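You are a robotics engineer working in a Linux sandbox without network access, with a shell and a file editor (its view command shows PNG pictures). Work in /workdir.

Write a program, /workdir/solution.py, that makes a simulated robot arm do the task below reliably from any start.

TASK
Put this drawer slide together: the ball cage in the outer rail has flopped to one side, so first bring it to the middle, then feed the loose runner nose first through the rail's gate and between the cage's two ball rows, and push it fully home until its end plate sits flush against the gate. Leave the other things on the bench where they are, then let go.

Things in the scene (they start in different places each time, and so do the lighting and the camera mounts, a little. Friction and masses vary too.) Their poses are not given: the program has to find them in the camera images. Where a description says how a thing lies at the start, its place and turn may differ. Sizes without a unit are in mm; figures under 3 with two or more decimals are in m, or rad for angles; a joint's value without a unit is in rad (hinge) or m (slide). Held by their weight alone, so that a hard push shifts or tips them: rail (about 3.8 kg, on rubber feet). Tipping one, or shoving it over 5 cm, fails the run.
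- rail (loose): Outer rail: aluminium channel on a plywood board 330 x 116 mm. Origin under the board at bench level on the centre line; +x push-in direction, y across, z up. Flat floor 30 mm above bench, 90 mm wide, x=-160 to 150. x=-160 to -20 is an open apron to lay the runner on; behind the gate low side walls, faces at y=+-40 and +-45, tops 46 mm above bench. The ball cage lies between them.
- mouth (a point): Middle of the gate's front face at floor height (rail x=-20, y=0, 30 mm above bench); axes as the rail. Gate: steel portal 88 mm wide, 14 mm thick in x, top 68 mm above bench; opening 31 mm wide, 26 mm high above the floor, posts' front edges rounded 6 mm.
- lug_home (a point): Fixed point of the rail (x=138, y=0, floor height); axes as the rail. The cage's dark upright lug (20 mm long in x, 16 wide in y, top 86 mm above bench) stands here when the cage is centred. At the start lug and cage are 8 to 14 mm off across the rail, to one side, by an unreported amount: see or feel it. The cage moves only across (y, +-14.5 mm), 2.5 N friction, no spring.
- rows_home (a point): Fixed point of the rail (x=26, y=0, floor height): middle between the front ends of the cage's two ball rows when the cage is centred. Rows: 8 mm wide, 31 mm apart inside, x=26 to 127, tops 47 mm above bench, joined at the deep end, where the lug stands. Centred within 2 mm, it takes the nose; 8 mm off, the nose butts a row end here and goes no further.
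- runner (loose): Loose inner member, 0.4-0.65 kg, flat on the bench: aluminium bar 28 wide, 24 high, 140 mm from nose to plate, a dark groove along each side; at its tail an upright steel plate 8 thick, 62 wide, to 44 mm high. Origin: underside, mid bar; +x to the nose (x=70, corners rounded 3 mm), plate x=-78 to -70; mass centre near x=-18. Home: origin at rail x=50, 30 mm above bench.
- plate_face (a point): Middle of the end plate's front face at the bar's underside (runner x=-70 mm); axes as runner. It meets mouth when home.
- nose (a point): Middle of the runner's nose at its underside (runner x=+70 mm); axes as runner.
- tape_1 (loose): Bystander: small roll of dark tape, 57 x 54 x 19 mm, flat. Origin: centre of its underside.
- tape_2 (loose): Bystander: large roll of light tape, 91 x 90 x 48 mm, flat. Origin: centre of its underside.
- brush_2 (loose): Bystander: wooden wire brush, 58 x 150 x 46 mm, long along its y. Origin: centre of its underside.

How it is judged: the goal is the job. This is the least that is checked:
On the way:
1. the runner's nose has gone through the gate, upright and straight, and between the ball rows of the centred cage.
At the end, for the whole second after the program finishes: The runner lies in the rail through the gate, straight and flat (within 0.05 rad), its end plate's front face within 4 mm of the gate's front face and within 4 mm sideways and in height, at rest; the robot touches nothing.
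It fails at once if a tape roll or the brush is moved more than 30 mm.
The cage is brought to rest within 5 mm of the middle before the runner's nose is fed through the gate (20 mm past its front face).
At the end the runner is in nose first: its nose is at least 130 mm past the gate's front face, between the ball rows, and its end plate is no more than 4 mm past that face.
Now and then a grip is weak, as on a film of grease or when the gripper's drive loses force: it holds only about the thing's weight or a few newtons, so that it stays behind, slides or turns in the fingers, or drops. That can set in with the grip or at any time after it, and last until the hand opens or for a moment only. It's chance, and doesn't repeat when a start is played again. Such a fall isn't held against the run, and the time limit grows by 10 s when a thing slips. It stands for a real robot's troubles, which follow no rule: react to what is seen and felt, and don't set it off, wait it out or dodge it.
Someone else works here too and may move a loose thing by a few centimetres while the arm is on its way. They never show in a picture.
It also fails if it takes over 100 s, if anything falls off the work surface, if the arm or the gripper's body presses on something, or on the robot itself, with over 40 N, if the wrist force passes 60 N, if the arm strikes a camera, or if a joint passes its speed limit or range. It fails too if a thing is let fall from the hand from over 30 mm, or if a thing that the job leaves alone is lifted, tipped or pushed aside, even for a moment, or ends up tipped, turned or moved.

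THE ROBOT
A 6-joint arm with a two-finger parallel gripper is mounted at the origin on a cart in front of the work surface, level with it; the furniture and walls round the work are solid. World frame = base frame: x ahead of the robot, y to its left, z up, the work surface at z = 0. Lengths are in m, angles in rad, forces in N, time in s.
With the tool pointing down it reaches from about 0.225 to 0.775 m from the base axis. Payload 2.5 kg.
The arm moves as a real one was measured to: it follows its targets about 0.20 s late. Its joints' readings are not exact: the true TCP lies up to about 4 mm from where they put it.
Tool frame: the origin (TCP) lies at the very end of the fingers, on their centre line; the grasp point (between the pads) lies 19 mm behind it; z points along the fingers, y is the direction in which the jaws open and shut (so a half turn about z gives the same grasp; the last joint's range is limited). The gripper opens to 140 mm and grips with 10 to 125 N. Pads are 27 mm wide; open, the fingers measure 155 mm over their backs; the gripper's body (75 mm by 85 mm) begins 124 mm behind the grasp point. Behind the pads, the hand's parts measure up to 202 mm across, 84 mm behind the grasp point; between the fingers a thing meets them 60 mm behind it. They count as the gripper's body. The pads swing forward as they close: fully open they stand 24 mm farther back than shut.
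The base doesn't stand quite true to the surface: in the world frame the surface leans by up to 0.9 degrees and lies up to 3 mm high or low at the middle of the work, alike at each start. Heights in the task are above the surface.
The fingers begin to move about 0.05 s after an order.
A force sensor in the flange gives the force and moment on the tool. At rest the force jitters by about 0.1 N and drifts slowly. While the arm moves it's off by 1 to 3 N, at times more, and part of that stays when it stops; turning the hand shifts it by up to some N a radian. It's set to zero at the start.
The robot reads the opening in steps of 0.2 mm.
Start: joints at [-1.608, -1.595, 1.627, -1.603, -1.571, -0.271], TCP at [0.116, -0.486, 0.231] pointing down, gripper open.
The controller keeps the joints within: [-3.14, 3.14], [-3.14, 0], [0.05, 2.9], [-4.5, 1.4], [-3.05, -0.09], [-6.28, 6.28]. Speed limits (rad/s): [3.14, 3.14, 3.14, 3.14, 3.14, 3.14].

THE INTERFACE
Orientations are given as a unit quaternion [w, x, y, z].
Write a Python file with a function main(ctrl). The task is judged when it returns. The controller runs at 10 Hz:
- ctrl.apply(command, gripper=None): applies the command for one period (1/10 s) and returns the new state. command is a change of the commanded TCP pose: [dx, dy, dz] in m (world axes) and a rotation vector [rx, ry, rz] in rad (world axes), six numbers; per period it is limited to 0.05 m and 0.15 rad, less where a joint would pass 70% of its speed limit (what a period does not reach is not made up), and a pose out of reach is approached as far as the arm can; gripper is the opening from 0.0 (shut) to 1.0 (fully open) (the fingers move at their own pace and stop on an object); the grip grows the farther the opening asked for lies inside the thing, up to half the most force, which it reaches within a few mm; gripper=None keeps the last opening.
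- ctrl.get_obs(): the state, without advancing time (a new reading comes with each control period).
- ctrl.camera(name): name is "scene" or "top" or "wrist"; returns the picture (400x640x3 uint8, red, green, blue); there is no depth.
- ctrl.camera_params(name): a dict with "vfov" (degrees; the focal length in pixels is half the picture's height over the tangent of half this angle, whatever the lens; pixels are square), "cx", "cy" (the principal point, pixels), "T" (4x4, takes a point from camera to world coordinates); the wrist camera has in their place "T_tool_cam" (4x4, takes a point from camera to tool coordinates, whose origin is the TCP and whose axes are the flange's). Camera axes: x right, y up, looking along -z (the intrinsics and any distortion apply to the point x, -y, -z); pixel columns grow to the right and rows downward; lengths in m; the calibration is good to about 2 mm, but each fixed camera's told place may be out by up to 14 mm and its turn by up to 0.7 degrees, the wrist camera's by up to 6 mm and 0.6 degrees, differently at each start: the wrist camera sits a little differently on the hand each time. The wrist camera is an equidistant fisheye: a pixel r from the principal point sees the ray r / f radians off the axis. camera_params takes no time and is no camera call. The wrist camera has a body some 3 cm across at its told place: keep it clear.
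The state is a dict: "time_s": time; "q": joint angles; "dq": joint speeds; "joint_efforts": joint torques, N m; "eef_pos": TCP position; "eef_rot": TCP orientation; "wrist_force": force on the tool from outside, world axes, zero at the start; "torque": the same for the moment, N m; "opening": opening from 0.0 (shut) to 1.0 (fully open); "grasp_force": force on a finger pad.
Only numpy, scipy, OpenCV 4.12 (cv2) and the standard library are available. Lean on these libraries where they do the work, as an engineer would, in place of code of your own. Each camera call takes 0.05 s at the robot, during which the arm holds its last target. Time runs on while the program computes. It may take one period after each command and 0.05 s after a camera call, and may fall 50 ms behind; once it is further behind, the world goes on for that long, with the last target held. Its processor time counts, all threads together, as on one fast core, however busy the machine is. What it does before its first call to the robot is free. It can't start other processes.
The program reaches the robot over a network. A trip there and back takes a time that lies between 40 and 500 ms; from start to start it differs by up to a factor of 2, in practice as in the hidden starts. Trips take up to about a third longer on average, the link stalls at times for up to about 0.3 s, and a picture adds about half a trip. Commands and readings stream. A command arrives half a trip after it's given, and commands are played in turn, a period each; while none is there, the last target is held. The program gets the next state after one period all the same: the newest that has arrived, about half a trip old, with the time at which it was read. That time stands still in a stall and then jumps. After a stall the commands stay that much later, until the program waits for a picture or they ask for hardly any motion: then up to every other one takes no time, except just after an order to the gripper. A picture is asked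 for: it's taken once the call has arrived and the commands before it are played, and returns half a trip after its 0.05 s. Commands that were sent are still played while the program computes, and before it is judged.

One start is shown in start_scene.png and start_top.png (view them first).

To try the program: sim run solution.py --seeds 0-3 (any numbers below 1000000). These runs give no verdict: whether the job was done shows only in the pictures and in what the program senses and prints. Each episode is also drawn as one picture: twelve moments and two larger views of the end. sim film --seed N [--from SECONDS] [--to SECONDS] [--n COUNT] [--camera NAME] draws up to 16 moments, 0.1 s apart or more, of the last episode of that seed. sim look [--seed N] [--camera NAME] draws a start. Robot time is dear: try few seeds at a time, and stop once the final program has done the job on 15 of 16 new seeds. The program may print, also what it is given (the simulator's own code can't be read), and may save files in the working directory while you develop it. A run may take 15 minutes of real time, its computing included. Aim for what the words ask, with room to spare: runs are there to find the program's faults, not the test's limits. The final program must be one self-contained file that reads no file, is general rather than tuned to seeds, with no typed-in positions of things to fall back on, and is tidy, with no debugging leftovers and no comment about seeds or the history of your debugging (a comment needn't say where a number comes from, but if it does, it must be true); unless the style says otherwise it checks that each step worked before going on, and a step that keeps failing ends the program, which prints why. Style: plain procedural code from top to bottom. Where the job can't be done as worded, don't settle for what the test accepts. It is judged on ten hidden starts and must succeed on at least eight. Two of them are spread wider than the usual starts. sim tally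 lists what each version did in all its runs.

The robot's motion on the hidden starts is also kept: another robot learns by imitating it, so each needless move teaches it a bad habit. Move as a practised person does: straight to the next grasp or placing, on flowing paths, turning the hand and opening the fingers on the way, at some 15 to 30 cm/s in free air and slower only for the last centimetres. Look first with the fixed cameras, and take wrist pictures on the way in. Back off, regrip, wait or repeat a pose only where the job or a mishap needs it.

View /workdir/start_scene.png

View /workdir/start_top.png

```bash
cd /workdir; ls -la; sim --help; nproc; python3 -c "import cv2,scipy,numpy;print(cv2.__version__,scipy.__version__,numpy.__version__)"; python3 -c "import matplotlib"
```

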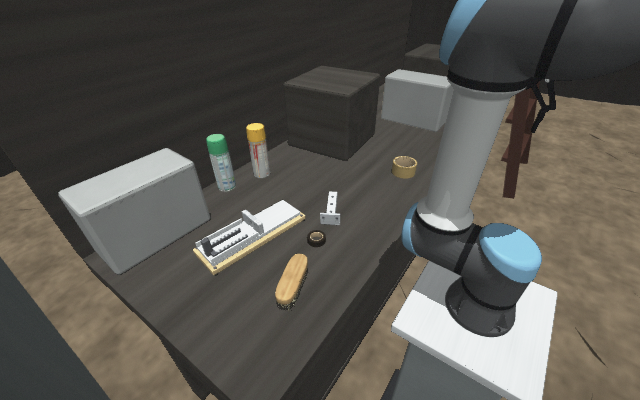

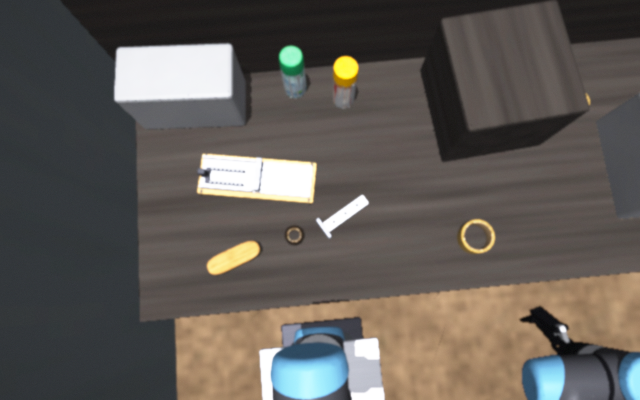

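```text
total 652
drwxr-xr-x  3 agent agent   4096 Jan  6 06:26 .
drwxr-xr-x 23 root  root    4096 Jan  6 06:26 ..
drwxr-xr-x  2 agent agent   4096 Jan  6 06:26 pics
-rw-r--r--  1 agent agent 353259 Jan  1  1970 start_scene.png
-rw-r--r--  1 agent agent 298503 Jan  1  1970 start_top.png
usage: sim [-h] {run,look,film,tally} ...

positional arguments:
  {run,look,film,tally}

options:
  -h, --help            show this help message and exit
4
4.12.0 1.16.1 2.3.5
Traceback (most recent call last):
  File "<string>", line 1, in <module>
    import matplotlib
ModuleNotFoundError: No module named 'matplotlib'
```

```bash
cd /workdir; for c in run look film tally; do sim $c --help; done; ls pics; sim tally
```

```text
usage: sim run [-h] [--seeds SEEDS] [--film] program

positional arguments:
  program

options:
  -h, --help     show this help message and exit
  --seeds SEEDS
  --film
usage: sim look [-h] [--seed SEED] [--camera CAMERA]

options:
  -h, --help       show this help message and exit
  --seed SEED
  --camera CAMERA
usage: sim film [-h] [--seed SEED] [--from START] [--to STOP] [--n N]
                [--camera CAMERA]

options:
  -h, --help       show this help message and exit
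  --seed SEED
  --from START
  --to STOP
  --n N
  --camera CAMERA
usage: sim tally [-h] [program]

positional arguments:
  program

options:
  -h, --help  show this help message and exit
no runs yet
```

```bash
cd /workdir; for s in 0 1 2 3 4 5; do sim look --seed $s --camera top; done; sim look --seed 1 --camera wrist; sim look --seed 1 --camera scene; ls pics
```

```text
picture: /workdir/pics/look_1.png
picture: /workdir/pics/look_2.png
picture: /workdir/pics/look_3.png
picture: /workdir/pics/look_4.png
picture: /workdir/pics/look_5.png
picture: /workdir/pics/look_6.png
picture: /workdir/pics/look_7.png
picture: /workdir/pics/look_8.png
look_1.png
look_2.png
look_3.png
look_4.png
look_5.png
look_6.png
look_7.png
look_8.png
```

```bash
cd /workdir; python3 -c "
import cv2,numpy as np
I=[cv2.imread(f'pics/look_{i}.png') for i in range(1,9)]
print([i.shape for i in I])
cv2.imwrite('m.png',np.vstack([np.hstack(I[i:i+2]) for i in (0,2,4,6)]))"
```

View /workdir/m.png

```text
[(400, 640, 3), (400, 640, 3), (400, 640, 3), (400, 640, 3), (400, 640, 3), (400, 640, 3), (400, 640, 3), (400, 640, 3)]
```

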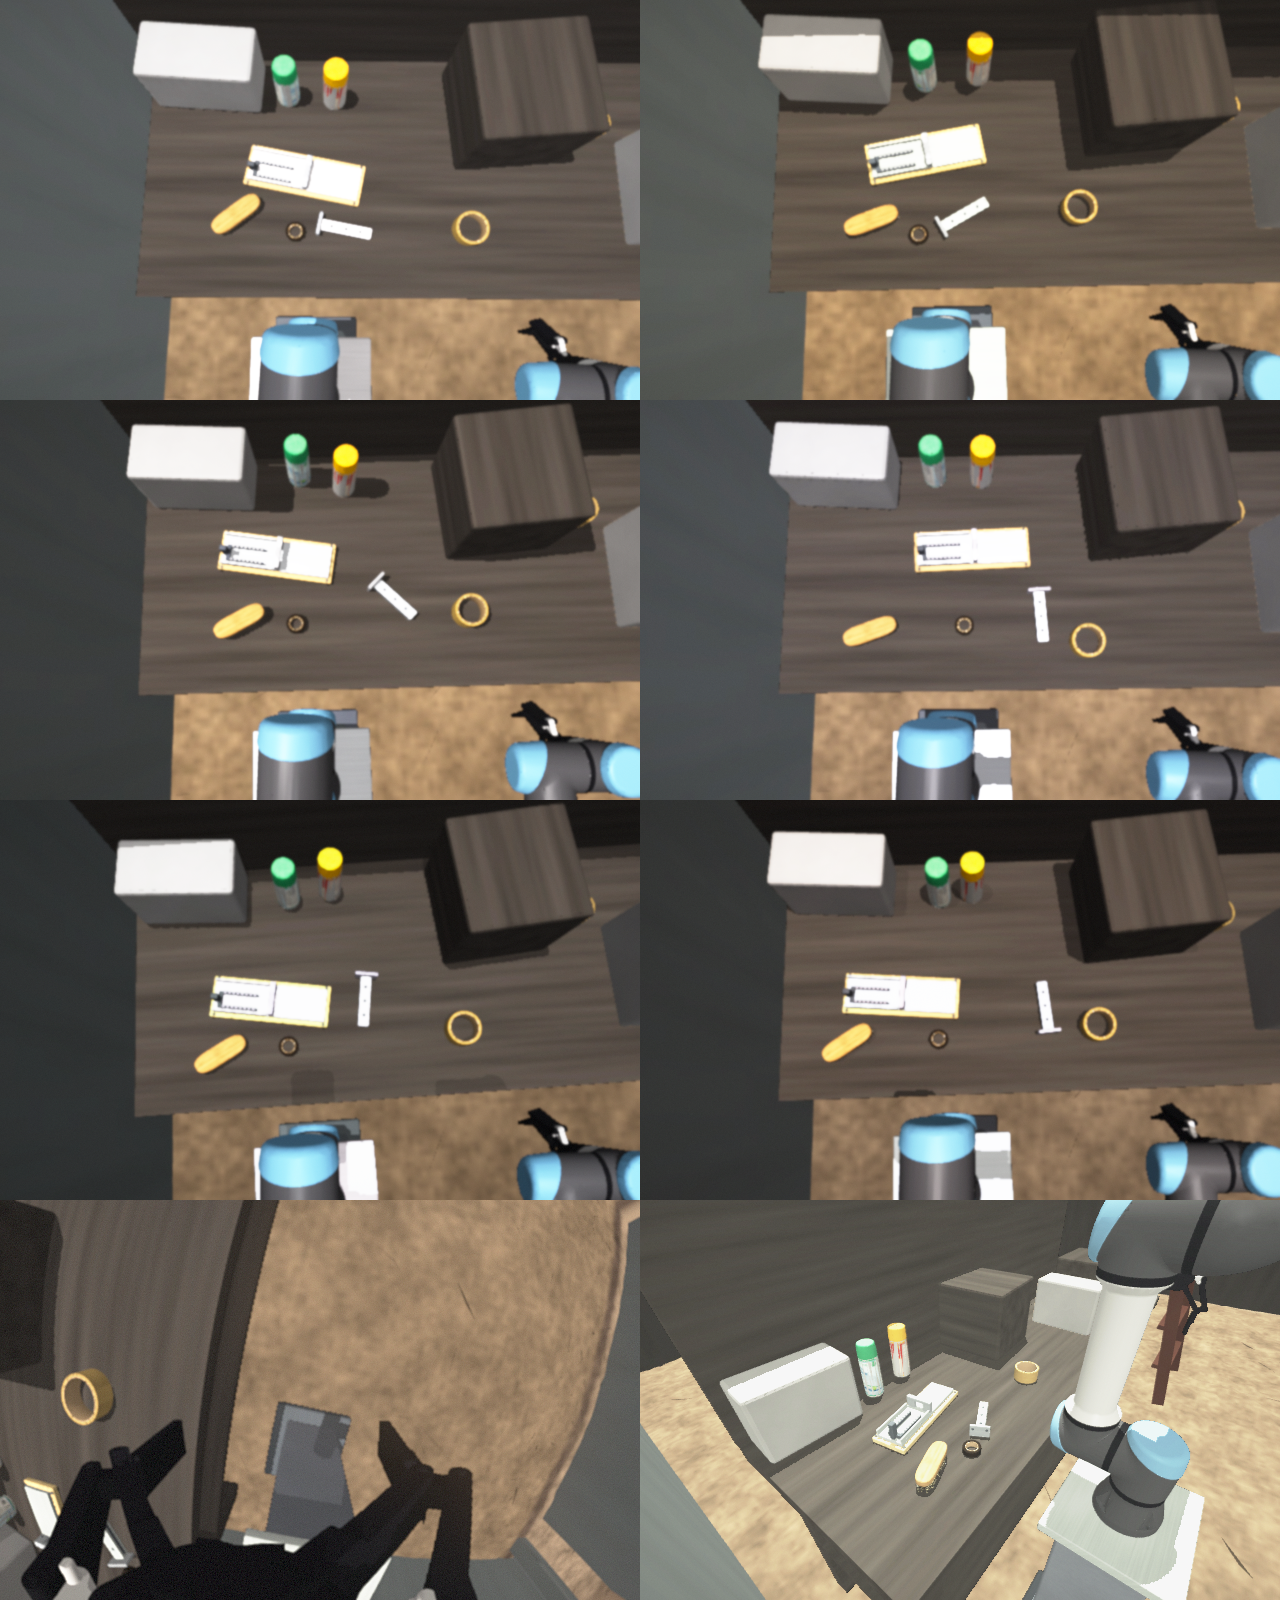

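```bash
cd /workdir; mkdir -p d; cat > p0.py <<'E'
import numpy as np, cv2, pickle, time
def main(ctrl):
    np.set_printoptions(precision=4,suppress=True)
    o=ctrl.get_obs(); print(o)
    D={}
    for n in ('scene','top','wrist'):
        p=ctrl.camera_params(n); print(n,p); D[n]=(p,ctrl.camera(n)); print(ctrl.get_obs()['time_s'])
    pickle.dump(D,open('d/p0.pkl','wb'))
    for i in range(16):
        o=ctrl.apply([0.01 if i<6 else 0,0,0,0,0,0],0.5); print(o['time_s'],o['eef_pos'],o['opening'],o['wrist_force'])
E
sim run p0.py --seeds 0
```

```text
seed 0: ran (3.45 s)
  peaks (forces smoothed over 0.04 s; joint_speed as a share of its limit): {'wrist_N': 0.68, 'joint_speed': 0.06}
  printed:
    {'time_s': 0.0, 'q': array([-1.6083, -1.5945,  1.6272, -1.6035, -1.5708, -0.2714]), 'dq': array([-0.    , -0.0003, -0.0007, -0.0001, -0.001 , -0.0003]), 'joint_efforts': array([ -0.3358, -22.6584, -23.7009,  -2.6351,  -0.0329,   0.0017]), 'eef_pos': array([ 0.1158, -0.4864,  0.2312]), 'eef_rot': array([-0.    ,  0.7848, -0.6198, -0.    ]), 'wrist_force': array([0., 0., 0.]), 'torque': array([-0.    , -0.0007,  0.0004]), 'grasp_force': 0.0, 'opening': 1.0006857142857142}
    scene {'vfov': 65.37470222725425, 'cx': 318.6097968213607, 'cy': 203.5783257200364, 'T': array([[-0.8197,  0.3294, -0.4686,  0.0216],
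           [-0.5719, -0.5174,  0.6366,  0.5651],
           [-0.0328,  0.7898,  0.6125,  0.6579],
           [ 0.    ,  0.    ,  0.    ,  1.    ]])}
    0.125
    top {'vfov': 45.20878894768831, 'cx': 324.29343248952074, 'cy': 198.13817846287265, 'T': array([[-0.0031,  0.9784, -0.2067,  0.2567],
           [-1.    , -0.0031,  0.0003, -0.0341],
           [-0.0004,  0.2067,  0.9784,  1.3425],
           [ 0.    ,  0.    ,  0.    ,  1.    ]])}
    0.2667
    wrist {'vfov': 65.70646984690485, 'cx': 314.1904164482545, 'cy': 192.3072511191929, 'T_tool_cam': array([[ 0.0006,  0.9721,  0.2346,  0.0783],
           [ 1.    , -0.0003, -0.0012,  0.0212],
           [-0.0011,  0.2346, -0.9721, -0.2236],
           [ 0.    ,  0.    ,  0.    ,  1.    ]])}
    0.4583
    0.55 [ 0.1158 -0.4864  0.2312] 1.0006857142857142 [-0.0518 -0.2123 -0.0723]
    0.65 [ 0.1168 -0.4864  0.2312] 0.8997642857142856 [-0.7936  0.1699 -0.1306]
    0.7167 [ 0.1198 -0.4865  0.2312] 0.7803642857142856 [-0.9246 -0.0083 -0.5064]
    0.8667 [ 0.1309 -0.4865  0.2312] 0.5159785714285714 [-0.5497 -0.28   -0.5426]
    0.9583 [ 0.1391 -0.4865  0.2312] 0.5003428571428571 [-0.7811 -0.1465 -0.0537]
    1.0583 [ 0.1485 -0.4865  0.2312] 0.5003428571428571 [-0.562   0.3181 -0.1811]
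    1.1667 [ 0.159  -0.4865  0.2312] 0.5003428571428571 [-0.2647  0.0983 -0.3892]
    1.2583 [ 0.1673 -0.4865  0.2313] 0.5003428571428571 [ 0.3057 -0.0035  0.0457]
    1.3583 [ 0.1725 -0.4865  0.2312] 0.5003428571428571 [-0.0779  0.3302 -0.306 ]
    1.4583 [ 0.1746 -0.4864  0.2311] 0.5003428571428571 [-0.1039  0.0969 -0.5311]
    1.5667 [ 0.1754 -0.4864  0.2312] 0.5003428571428571 [-0.3388  0.0806 -0.1349]
    1.6583 [ 0.1757 -0.4864  0.2312] 0.5003428571428571 [-0.0476  0.2069 -0.059 ]
    1.7667 [ 0.1758 -0.4864  0.2312] 0.5003428571428571 [-0.1689  0.1268 -0.2911]
    1.8583 [ 0.1758 -0.4864  0.2312] 0.5003428571428571 [-0.3571 -0.062  -0.3012]
    1.9667 [ 0.1758 -0.4864  0.2312] 0.5003428571428571 [-0.109   0.1871 -0.1725]
    2.05 [ 0.1758 -0.4864  0.2312] 0.5003428571428571 [-0.2149  0.0318 -0.4237]
seed 0 drawn, picture: /workdir/pics/film_1_0.png
1 run
```

```bash
cd /workdir; cat > lib0.py <<'E'
import numpy as np, cv2, pickle, time
from scipy.spatial.transform import Rotation as Rot
def project(P,par,T,fish):
    c=(P-T[:3,3])@T[:3,:3]*[1,-1,-1]
    f=200/np.tan(np.radians(par['vfov'])/2)
    if fish:
        r=np.hypot(c[...,0],c[...,1])+1e-12; k=np.arctan2(r,c[...,2])/r
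    else: k=1/c[...,2]
    return np.stack([par['cx']+f*k*c[...,0],par['cy']+f*k*c[...,1]],-1)
def ortho(img,par,z=0.025,res=0.002):
    xs=np.arange(0.2,0.85,res); ys=np.arange(-0.55,0.5,res)
    X,Y=np.meshgrid(xs,ys)
    uv=project(np.stack([X,Y,0*X+z],-1),par,par['T'],False).astype(np.float32)
    return cv2.remap(img,uv[...,0],uv[...,1],cv2.INTER_LINEAR)
def rough(img,par):
    o=ortho(img,par); m=(o.max(2)>170).astype(np.uint8)
    m=cv2.morphologyEx(m,cv2.MORPH_CLOSE,np.ones((3,3)))
    rail=run=None
    for c in cv2.findContours(m,cv2.RETR_EXTERNAL,cv2.CHAIN_APPROX_NONE)[0]:
        (cx,cy),(w,h),a=cv2.minAreaRect(c); a=np.radians(a)
        if w<h: w,h,a=h,w,a+np.pi/2
        p=np.array([.2+cx*.002,-.55+cy*.002])
        if abs(w*2-330)<30 and abs(h*2-116)<20:
            if np.sin(a)<0:a+=np.pi
            rail=(*p,a)
        mk=np.zeros_like(m); cv2.drawContours(mk,[c],0,1,-1)
        if abs(w*2-150)<15 and 35<h*2<75 and o[mk>0][:,2].mean()>170:
            yy,xx=np.nonzero(mk); q=np.c_[xx,yy]*.002+[.2,-.55]; c0=q.mean(0)
            v=np.linalg.eigh(np.cov(q.T))[1][:,1]; s=(q-c0)@v; t=(q-c0)@[-v[1],v[0]]
            if (s*t*t).mean()>0: v=-v
            run=(*(c0+v*.01),np.arctan2(v[1],v[0]))
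    return rail,run
def down(yaw): return Rot.from_euler('z',yaw)*Rot.from_euler('x',np.pi)
def at(p,x,y=0): return np.array([p[0]+x*np.cos(p[2])-y*np.sin(p[2]),p[1]+x*np.sin(p[2])+y*np.cos(p[2])])
S={}
def init(ctrl):
    o=ctrl.get_obs(); R=Rot.from_quat(o['eef_rot'],scalar_first=True).as_matrix()
    S['c']=np.r_[o['eef_pos'],np.arctan2(R[1,0],R[0,0])]; S['log']=[]; S['pics']=[]
def go(ctrl,xy,z,yaw,g=None,v=.25,wait=0):
    t=np.r_[xy,z,yaw]; a=S['c'].copy(); d=t-a
    n=int(max(np.linalg.norm(d[:3])/v,abs(d[3])/1.2)*15)+2
    for i in range(1,n+1+wait):
        s=min(i/n,1); s=s*s*(3-2*s); e=a+d*s-S['c']; S['c']=S['c']+e
        o=ctrl.apply([*e[:3],0,0,e[3]],g); S['log'].append((S['c'].copy(),o))
    return o
def snap(ctrl,tag,n='wrist'):
    im=ctrl.camera(n); S['pics'].append((tag,n,im,ctrl.get_obs(),ctrl.camera_params(n)))
E
cat lib0.py > p1.py; cat >> p1.py <<'E'
def main(ctrl):
    init(ctrl); snap(ctrl,'top','top'); snap(ctrl,'scene','scene'); snap(ctrl,'start')
    rail,run=rough(S['pics'][0][2],ctrl.camera_params('top')); print(rail,run)
    y=rail[2]-np.pi
    go(ctrl,at(rail,.05),.2,y,.45,wait=6); snap(ctrl,'rail_hi')
    go(ctrl,at(rail,.138),.12,y,wait=6); snap(ctrl,'lug_hover')
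    go(ctrl,at(rail,.138),.062,y,wait=6); snap(ctrl,'lug_low')
    o=go(ctrl,at(rail,.138),.062,y,0,wait=12); snap(ctrl,'lug_shut'); print(o)
    go(ctrl,at(rail,.138),.062,y,.4,wait=4)
    go(ctrl,at(rail,.138),.13,y,wait=4); snap(ctrl,'lug_after')
    yr=(run[2]+np.pi/2+np.pi)%(2*np.pi)-np.pi-np.pi/2
    go(ctrl,at(run,-.03),.13,yr,wait=6); snap(ctrl,'run_hi')
    go(ctrl,at(run,-.03),.06,yr,wait=6); snap(ctrl,'run_hover')
    go(ctrl,at(run,-.03),.008,yr,v=.1,wait=6); snap(ctrl,'run_low')
    o=go(ctrl,at(run,-.03),.008,yr,0,wait=10); snap(ctrl,'run_shut'); print(o)
    o=go(ctrl,at(run,-.03),.11,yr,wait=6); snap(ctrl,'run_up'); print(o)
    yy=rail[2] if yr>-np.pi/2 else rail[2]-2*np.pi
    o=go(ctrl,at(rail,-.135),.11,yy,wait=6); snap(ctrl,'ap_hi'); print(o)
    o=go(ctrl,at(rail,-.135),.055,yy,wait=6); snap(ctrl,'ap_lo'); snap(ctrl,'top2','top'); print(o)
    z=.055
    while z>.025:
        z-=.001; o=go(ctrl,at(rail,-.135),z,yy,wait=2); print(round(z,4),o['eef_pos'][2].round(4),o['wrist_force'].round(1),o['torque'].round(2))
        if o['wrist_force'][2]>15: break
    snap(ctrl,'ap_down')
    pickle.dump(S,open('d/p1_%d.pkl'%(rail[0]*1e4),'wb'))
E
sim run p1.py --seeds 0; ls d
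```

```text
seed 0: ran (35.53 s, 0.06 s of it while the program computed)
  peaks (forces smoothed over 0.04 s; joint_speed as a share of its limit): {'wrist_N': 24.81, 'joint_speed': 0.36}
  printed:
    (np.float64(0.6035545043945313), np.float64(0.022708435058593768), np.float64(1.3649620708812717)) (np.float64(0.4484235537334139), np.float64(-0.094591693543567), np.float64(-1.7865839879492142))
    {'time_s': 10.2, 'q': array([ 0.03768 , -1.151652,  1.530636, -1.950492, -1.570692,  1.813908]), 'dq': array([-2.33664632e-04,  2.14743930e-04,  2.26095732e-06,  1.50474084e-04,
            3.25357220e-04,  4.00283311e-04]), 'joint_efforts': array([ -0.94733577, -38.5727619 , -20.85429903,  -2.49611715,
            -0.15753016,   0.31728454]), 'eef_pos': array([0.63189314, 0.15795209, 0.06238531]), 'eef_rot': array([ 3.15709090e-04, -6.30876437e-01,  7.75883233e-01, -1.72245384e-04]), 'wrist_force': array([ 1.24154399, -0.9557673 ,  3.9994578 ]), 'torque': array([0.09832368, 0.1657933 , 0.31808524]), 'grasp_force': 63.036452533633565, 'opening': 0.09665714285714286}
    {'time_s': 19.1, 'q': array([-0.438492, -1.509828,  2.152956, -2.215188, -1.570728,  1.348092]), 'dq': array([ 0.00070441,  0.00038285,  0.0006329 , -0.00084385,  0.00121746,
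           -0.00061354]), 'joint_efforts': array([  0.06211045, -20.45253801, -16.86391256,  -1.92970579,
            -0.08006704,  -0.03714706]), 'eef_pos': array([ 0.45529188, -0.06547641,  0.00838802]), 'eef_rot': array([ 3.08245485e-04, -6.26850392e-01,  7.79139388e-01, -5.52602296e-04]), 'wrist_force': array([ 4.17175518, -1.72094113,  4.68690903]), 'torque': array([-0.06485679, -0.29953138, -0.034883  ]), 'grasp_force': 62.52073330556868, 'opening': 0.1776785714285714}
    {'time_s': 20.7167, 'q': array([-0.438492, -1.638912,  1.986672, -1.917228, -1.570716,  1.348092]), 'dq': array([-4.16194571e-05, -7.96812004e-04, -2.08546580e-03,  5.16727984e-03,
            6.18487424e-04, -1.11561187e-04]), 'joint_efforts': array([ 2.00620745e-02, -2.25454452e+01, -2.50957512e+01, -3.18785750e+00,
           -1.38005305e-01,  3.08541711e-03]), 'eef_pos': array([ 0.45450862, -0.06510455,  0.10942515]), 'eef_rot': array([-2.55674701e-04, -6.26850341e-01,  7.79139402e-01,  6.14293495e-04]), 'wrist_force': array([ 3.9475986 , -1.48345417, -6.62076116]), 'torque': array([ 0.06526727, -0.20459056,  0.00368244]), 'grasp_force': 61.452148888783995, 'opening': 0.1776785714285714}
    {'time_s': 25.6, 'q': array([-0.418392, -1.336596,  1.655628, -1.888332, -1.57086 ,  4.498872]), 'dq': array([-0.00026438,  0.0009859 , -0.00094153, -0.00044101,  0.00044   ,
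            0.00932492]), 'joint_efforts': array([-6.47048091e-02, -3.72984192e+01, -2.53537928e+01, -3.15838840e+00,
            6.00928803e-02, -2.56639270e-02]), 'eef_pos': array([ 0.57557181, -0.10929975,  0.10943251]), 'eef_rot': array([-6.52824532e-04,  7.75707443e-01,  6.31092230e-01, -3.66854280e-04]), 'wrist_force': array([ -7.15715659, -16.24153214,  -6.14405375]), 'torque': array([-0.64308352,  0.21157458,  0.16030187]), 'grasp_force': 61.3866139241145, 'opening': 0.1776785714285714}
    {'time_s': 26.9167, 'q': array([-0.418428, -1.288188,  1.74186 , -2.022684, -1.570896,  4.499892]), 'dq': array([-7.28202798e-05,  8.39962198e-03,  1.42866656e-02, -2.51318626e-02,
           -1.43471865e-04, -1.27199166e-04]), 'joint_efforts': array([-5.75288971e-02, -3.87930159e+01, -2.46210860e+01, -3.14215387e+00,
            5.92618848e-02, -3.68650660e-03]), 'eef_pos': array([ 0.57548667, -0.10929791,  0.05529548]), 'eef_rot': array([-7.72883029e-04,  7.76040446e-01,  6.30682509e-01, -4.48431513e-04]), 'wrist_force': array([ -7.00734395, -16.13581934,  -6.35354561]), 'torque': array([-0.63414398,  0.2069087 ,  0.168641  ]), 'grasp_force': 61.422108913866396, 'opening': 0.1776785714285714}
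    0.054 0.0538 [ -7.  -16.1  -6. ] [-0.63  0.19  0.18]
    0.053 0.0528 [ -7.2 -15.8  -6.2] [-0.62  0.2   0.17]
    0.052 0.052 [ -6.8 -16.   -6.3] [-0.62  0.2   0.18]
    0.051 0.0513 [ -7.  -16.2  -5.8] [-0.64  0.2   0.17]
    0.05 0.0499 [ -7.1 -15.9  -6.3] [-0.63  0.2   0.17]
    0.049 0.0489 [ -7.  -15.8  -6.3] [-0.63  0.21  0.17]
    0.048 0.0484 [ -7.1 -16.2  -5.9] [-0.63  0.21  0.16]
    0.047 0.0471 [ -6.9 -15.9  -6. ] [-0.63  0.19  0.18]
    0.046 0.0461 [ -6.9 -16.2  -5.9] [-0.63  0.2   0.18]
    0.045 0.0451 [ -6.9 -15.9  -5.8] [-0.62  0.19  0.16]
    0.044 0.0444 [ -6.7 -16.1  -5.7] [-0.63  0.2   0.18]
    0.043 0.043 [ -6.6 -16.2  -5.5] [-0.63  0.21  0.17]
    0.042 0.0423 [ -7.9 -16.6  -2.5] [-0.49  0.32  0.22]
    0.041 0.0415 [ -8.5 -16.5   1.9] [-0.27  0.51  0.26]
    0.04 0.0411 [-10.9 -15.4  11.5] [0.25 1.25 0.32]
    0.039 0.0409 [-13.1 -14.8  21.3] [0.58 1.81 0.37]
seed 0 drawn, picture: /workdir/pics/film_2_0.png
1 run
p0.pkl
p1_6035.pkl
```

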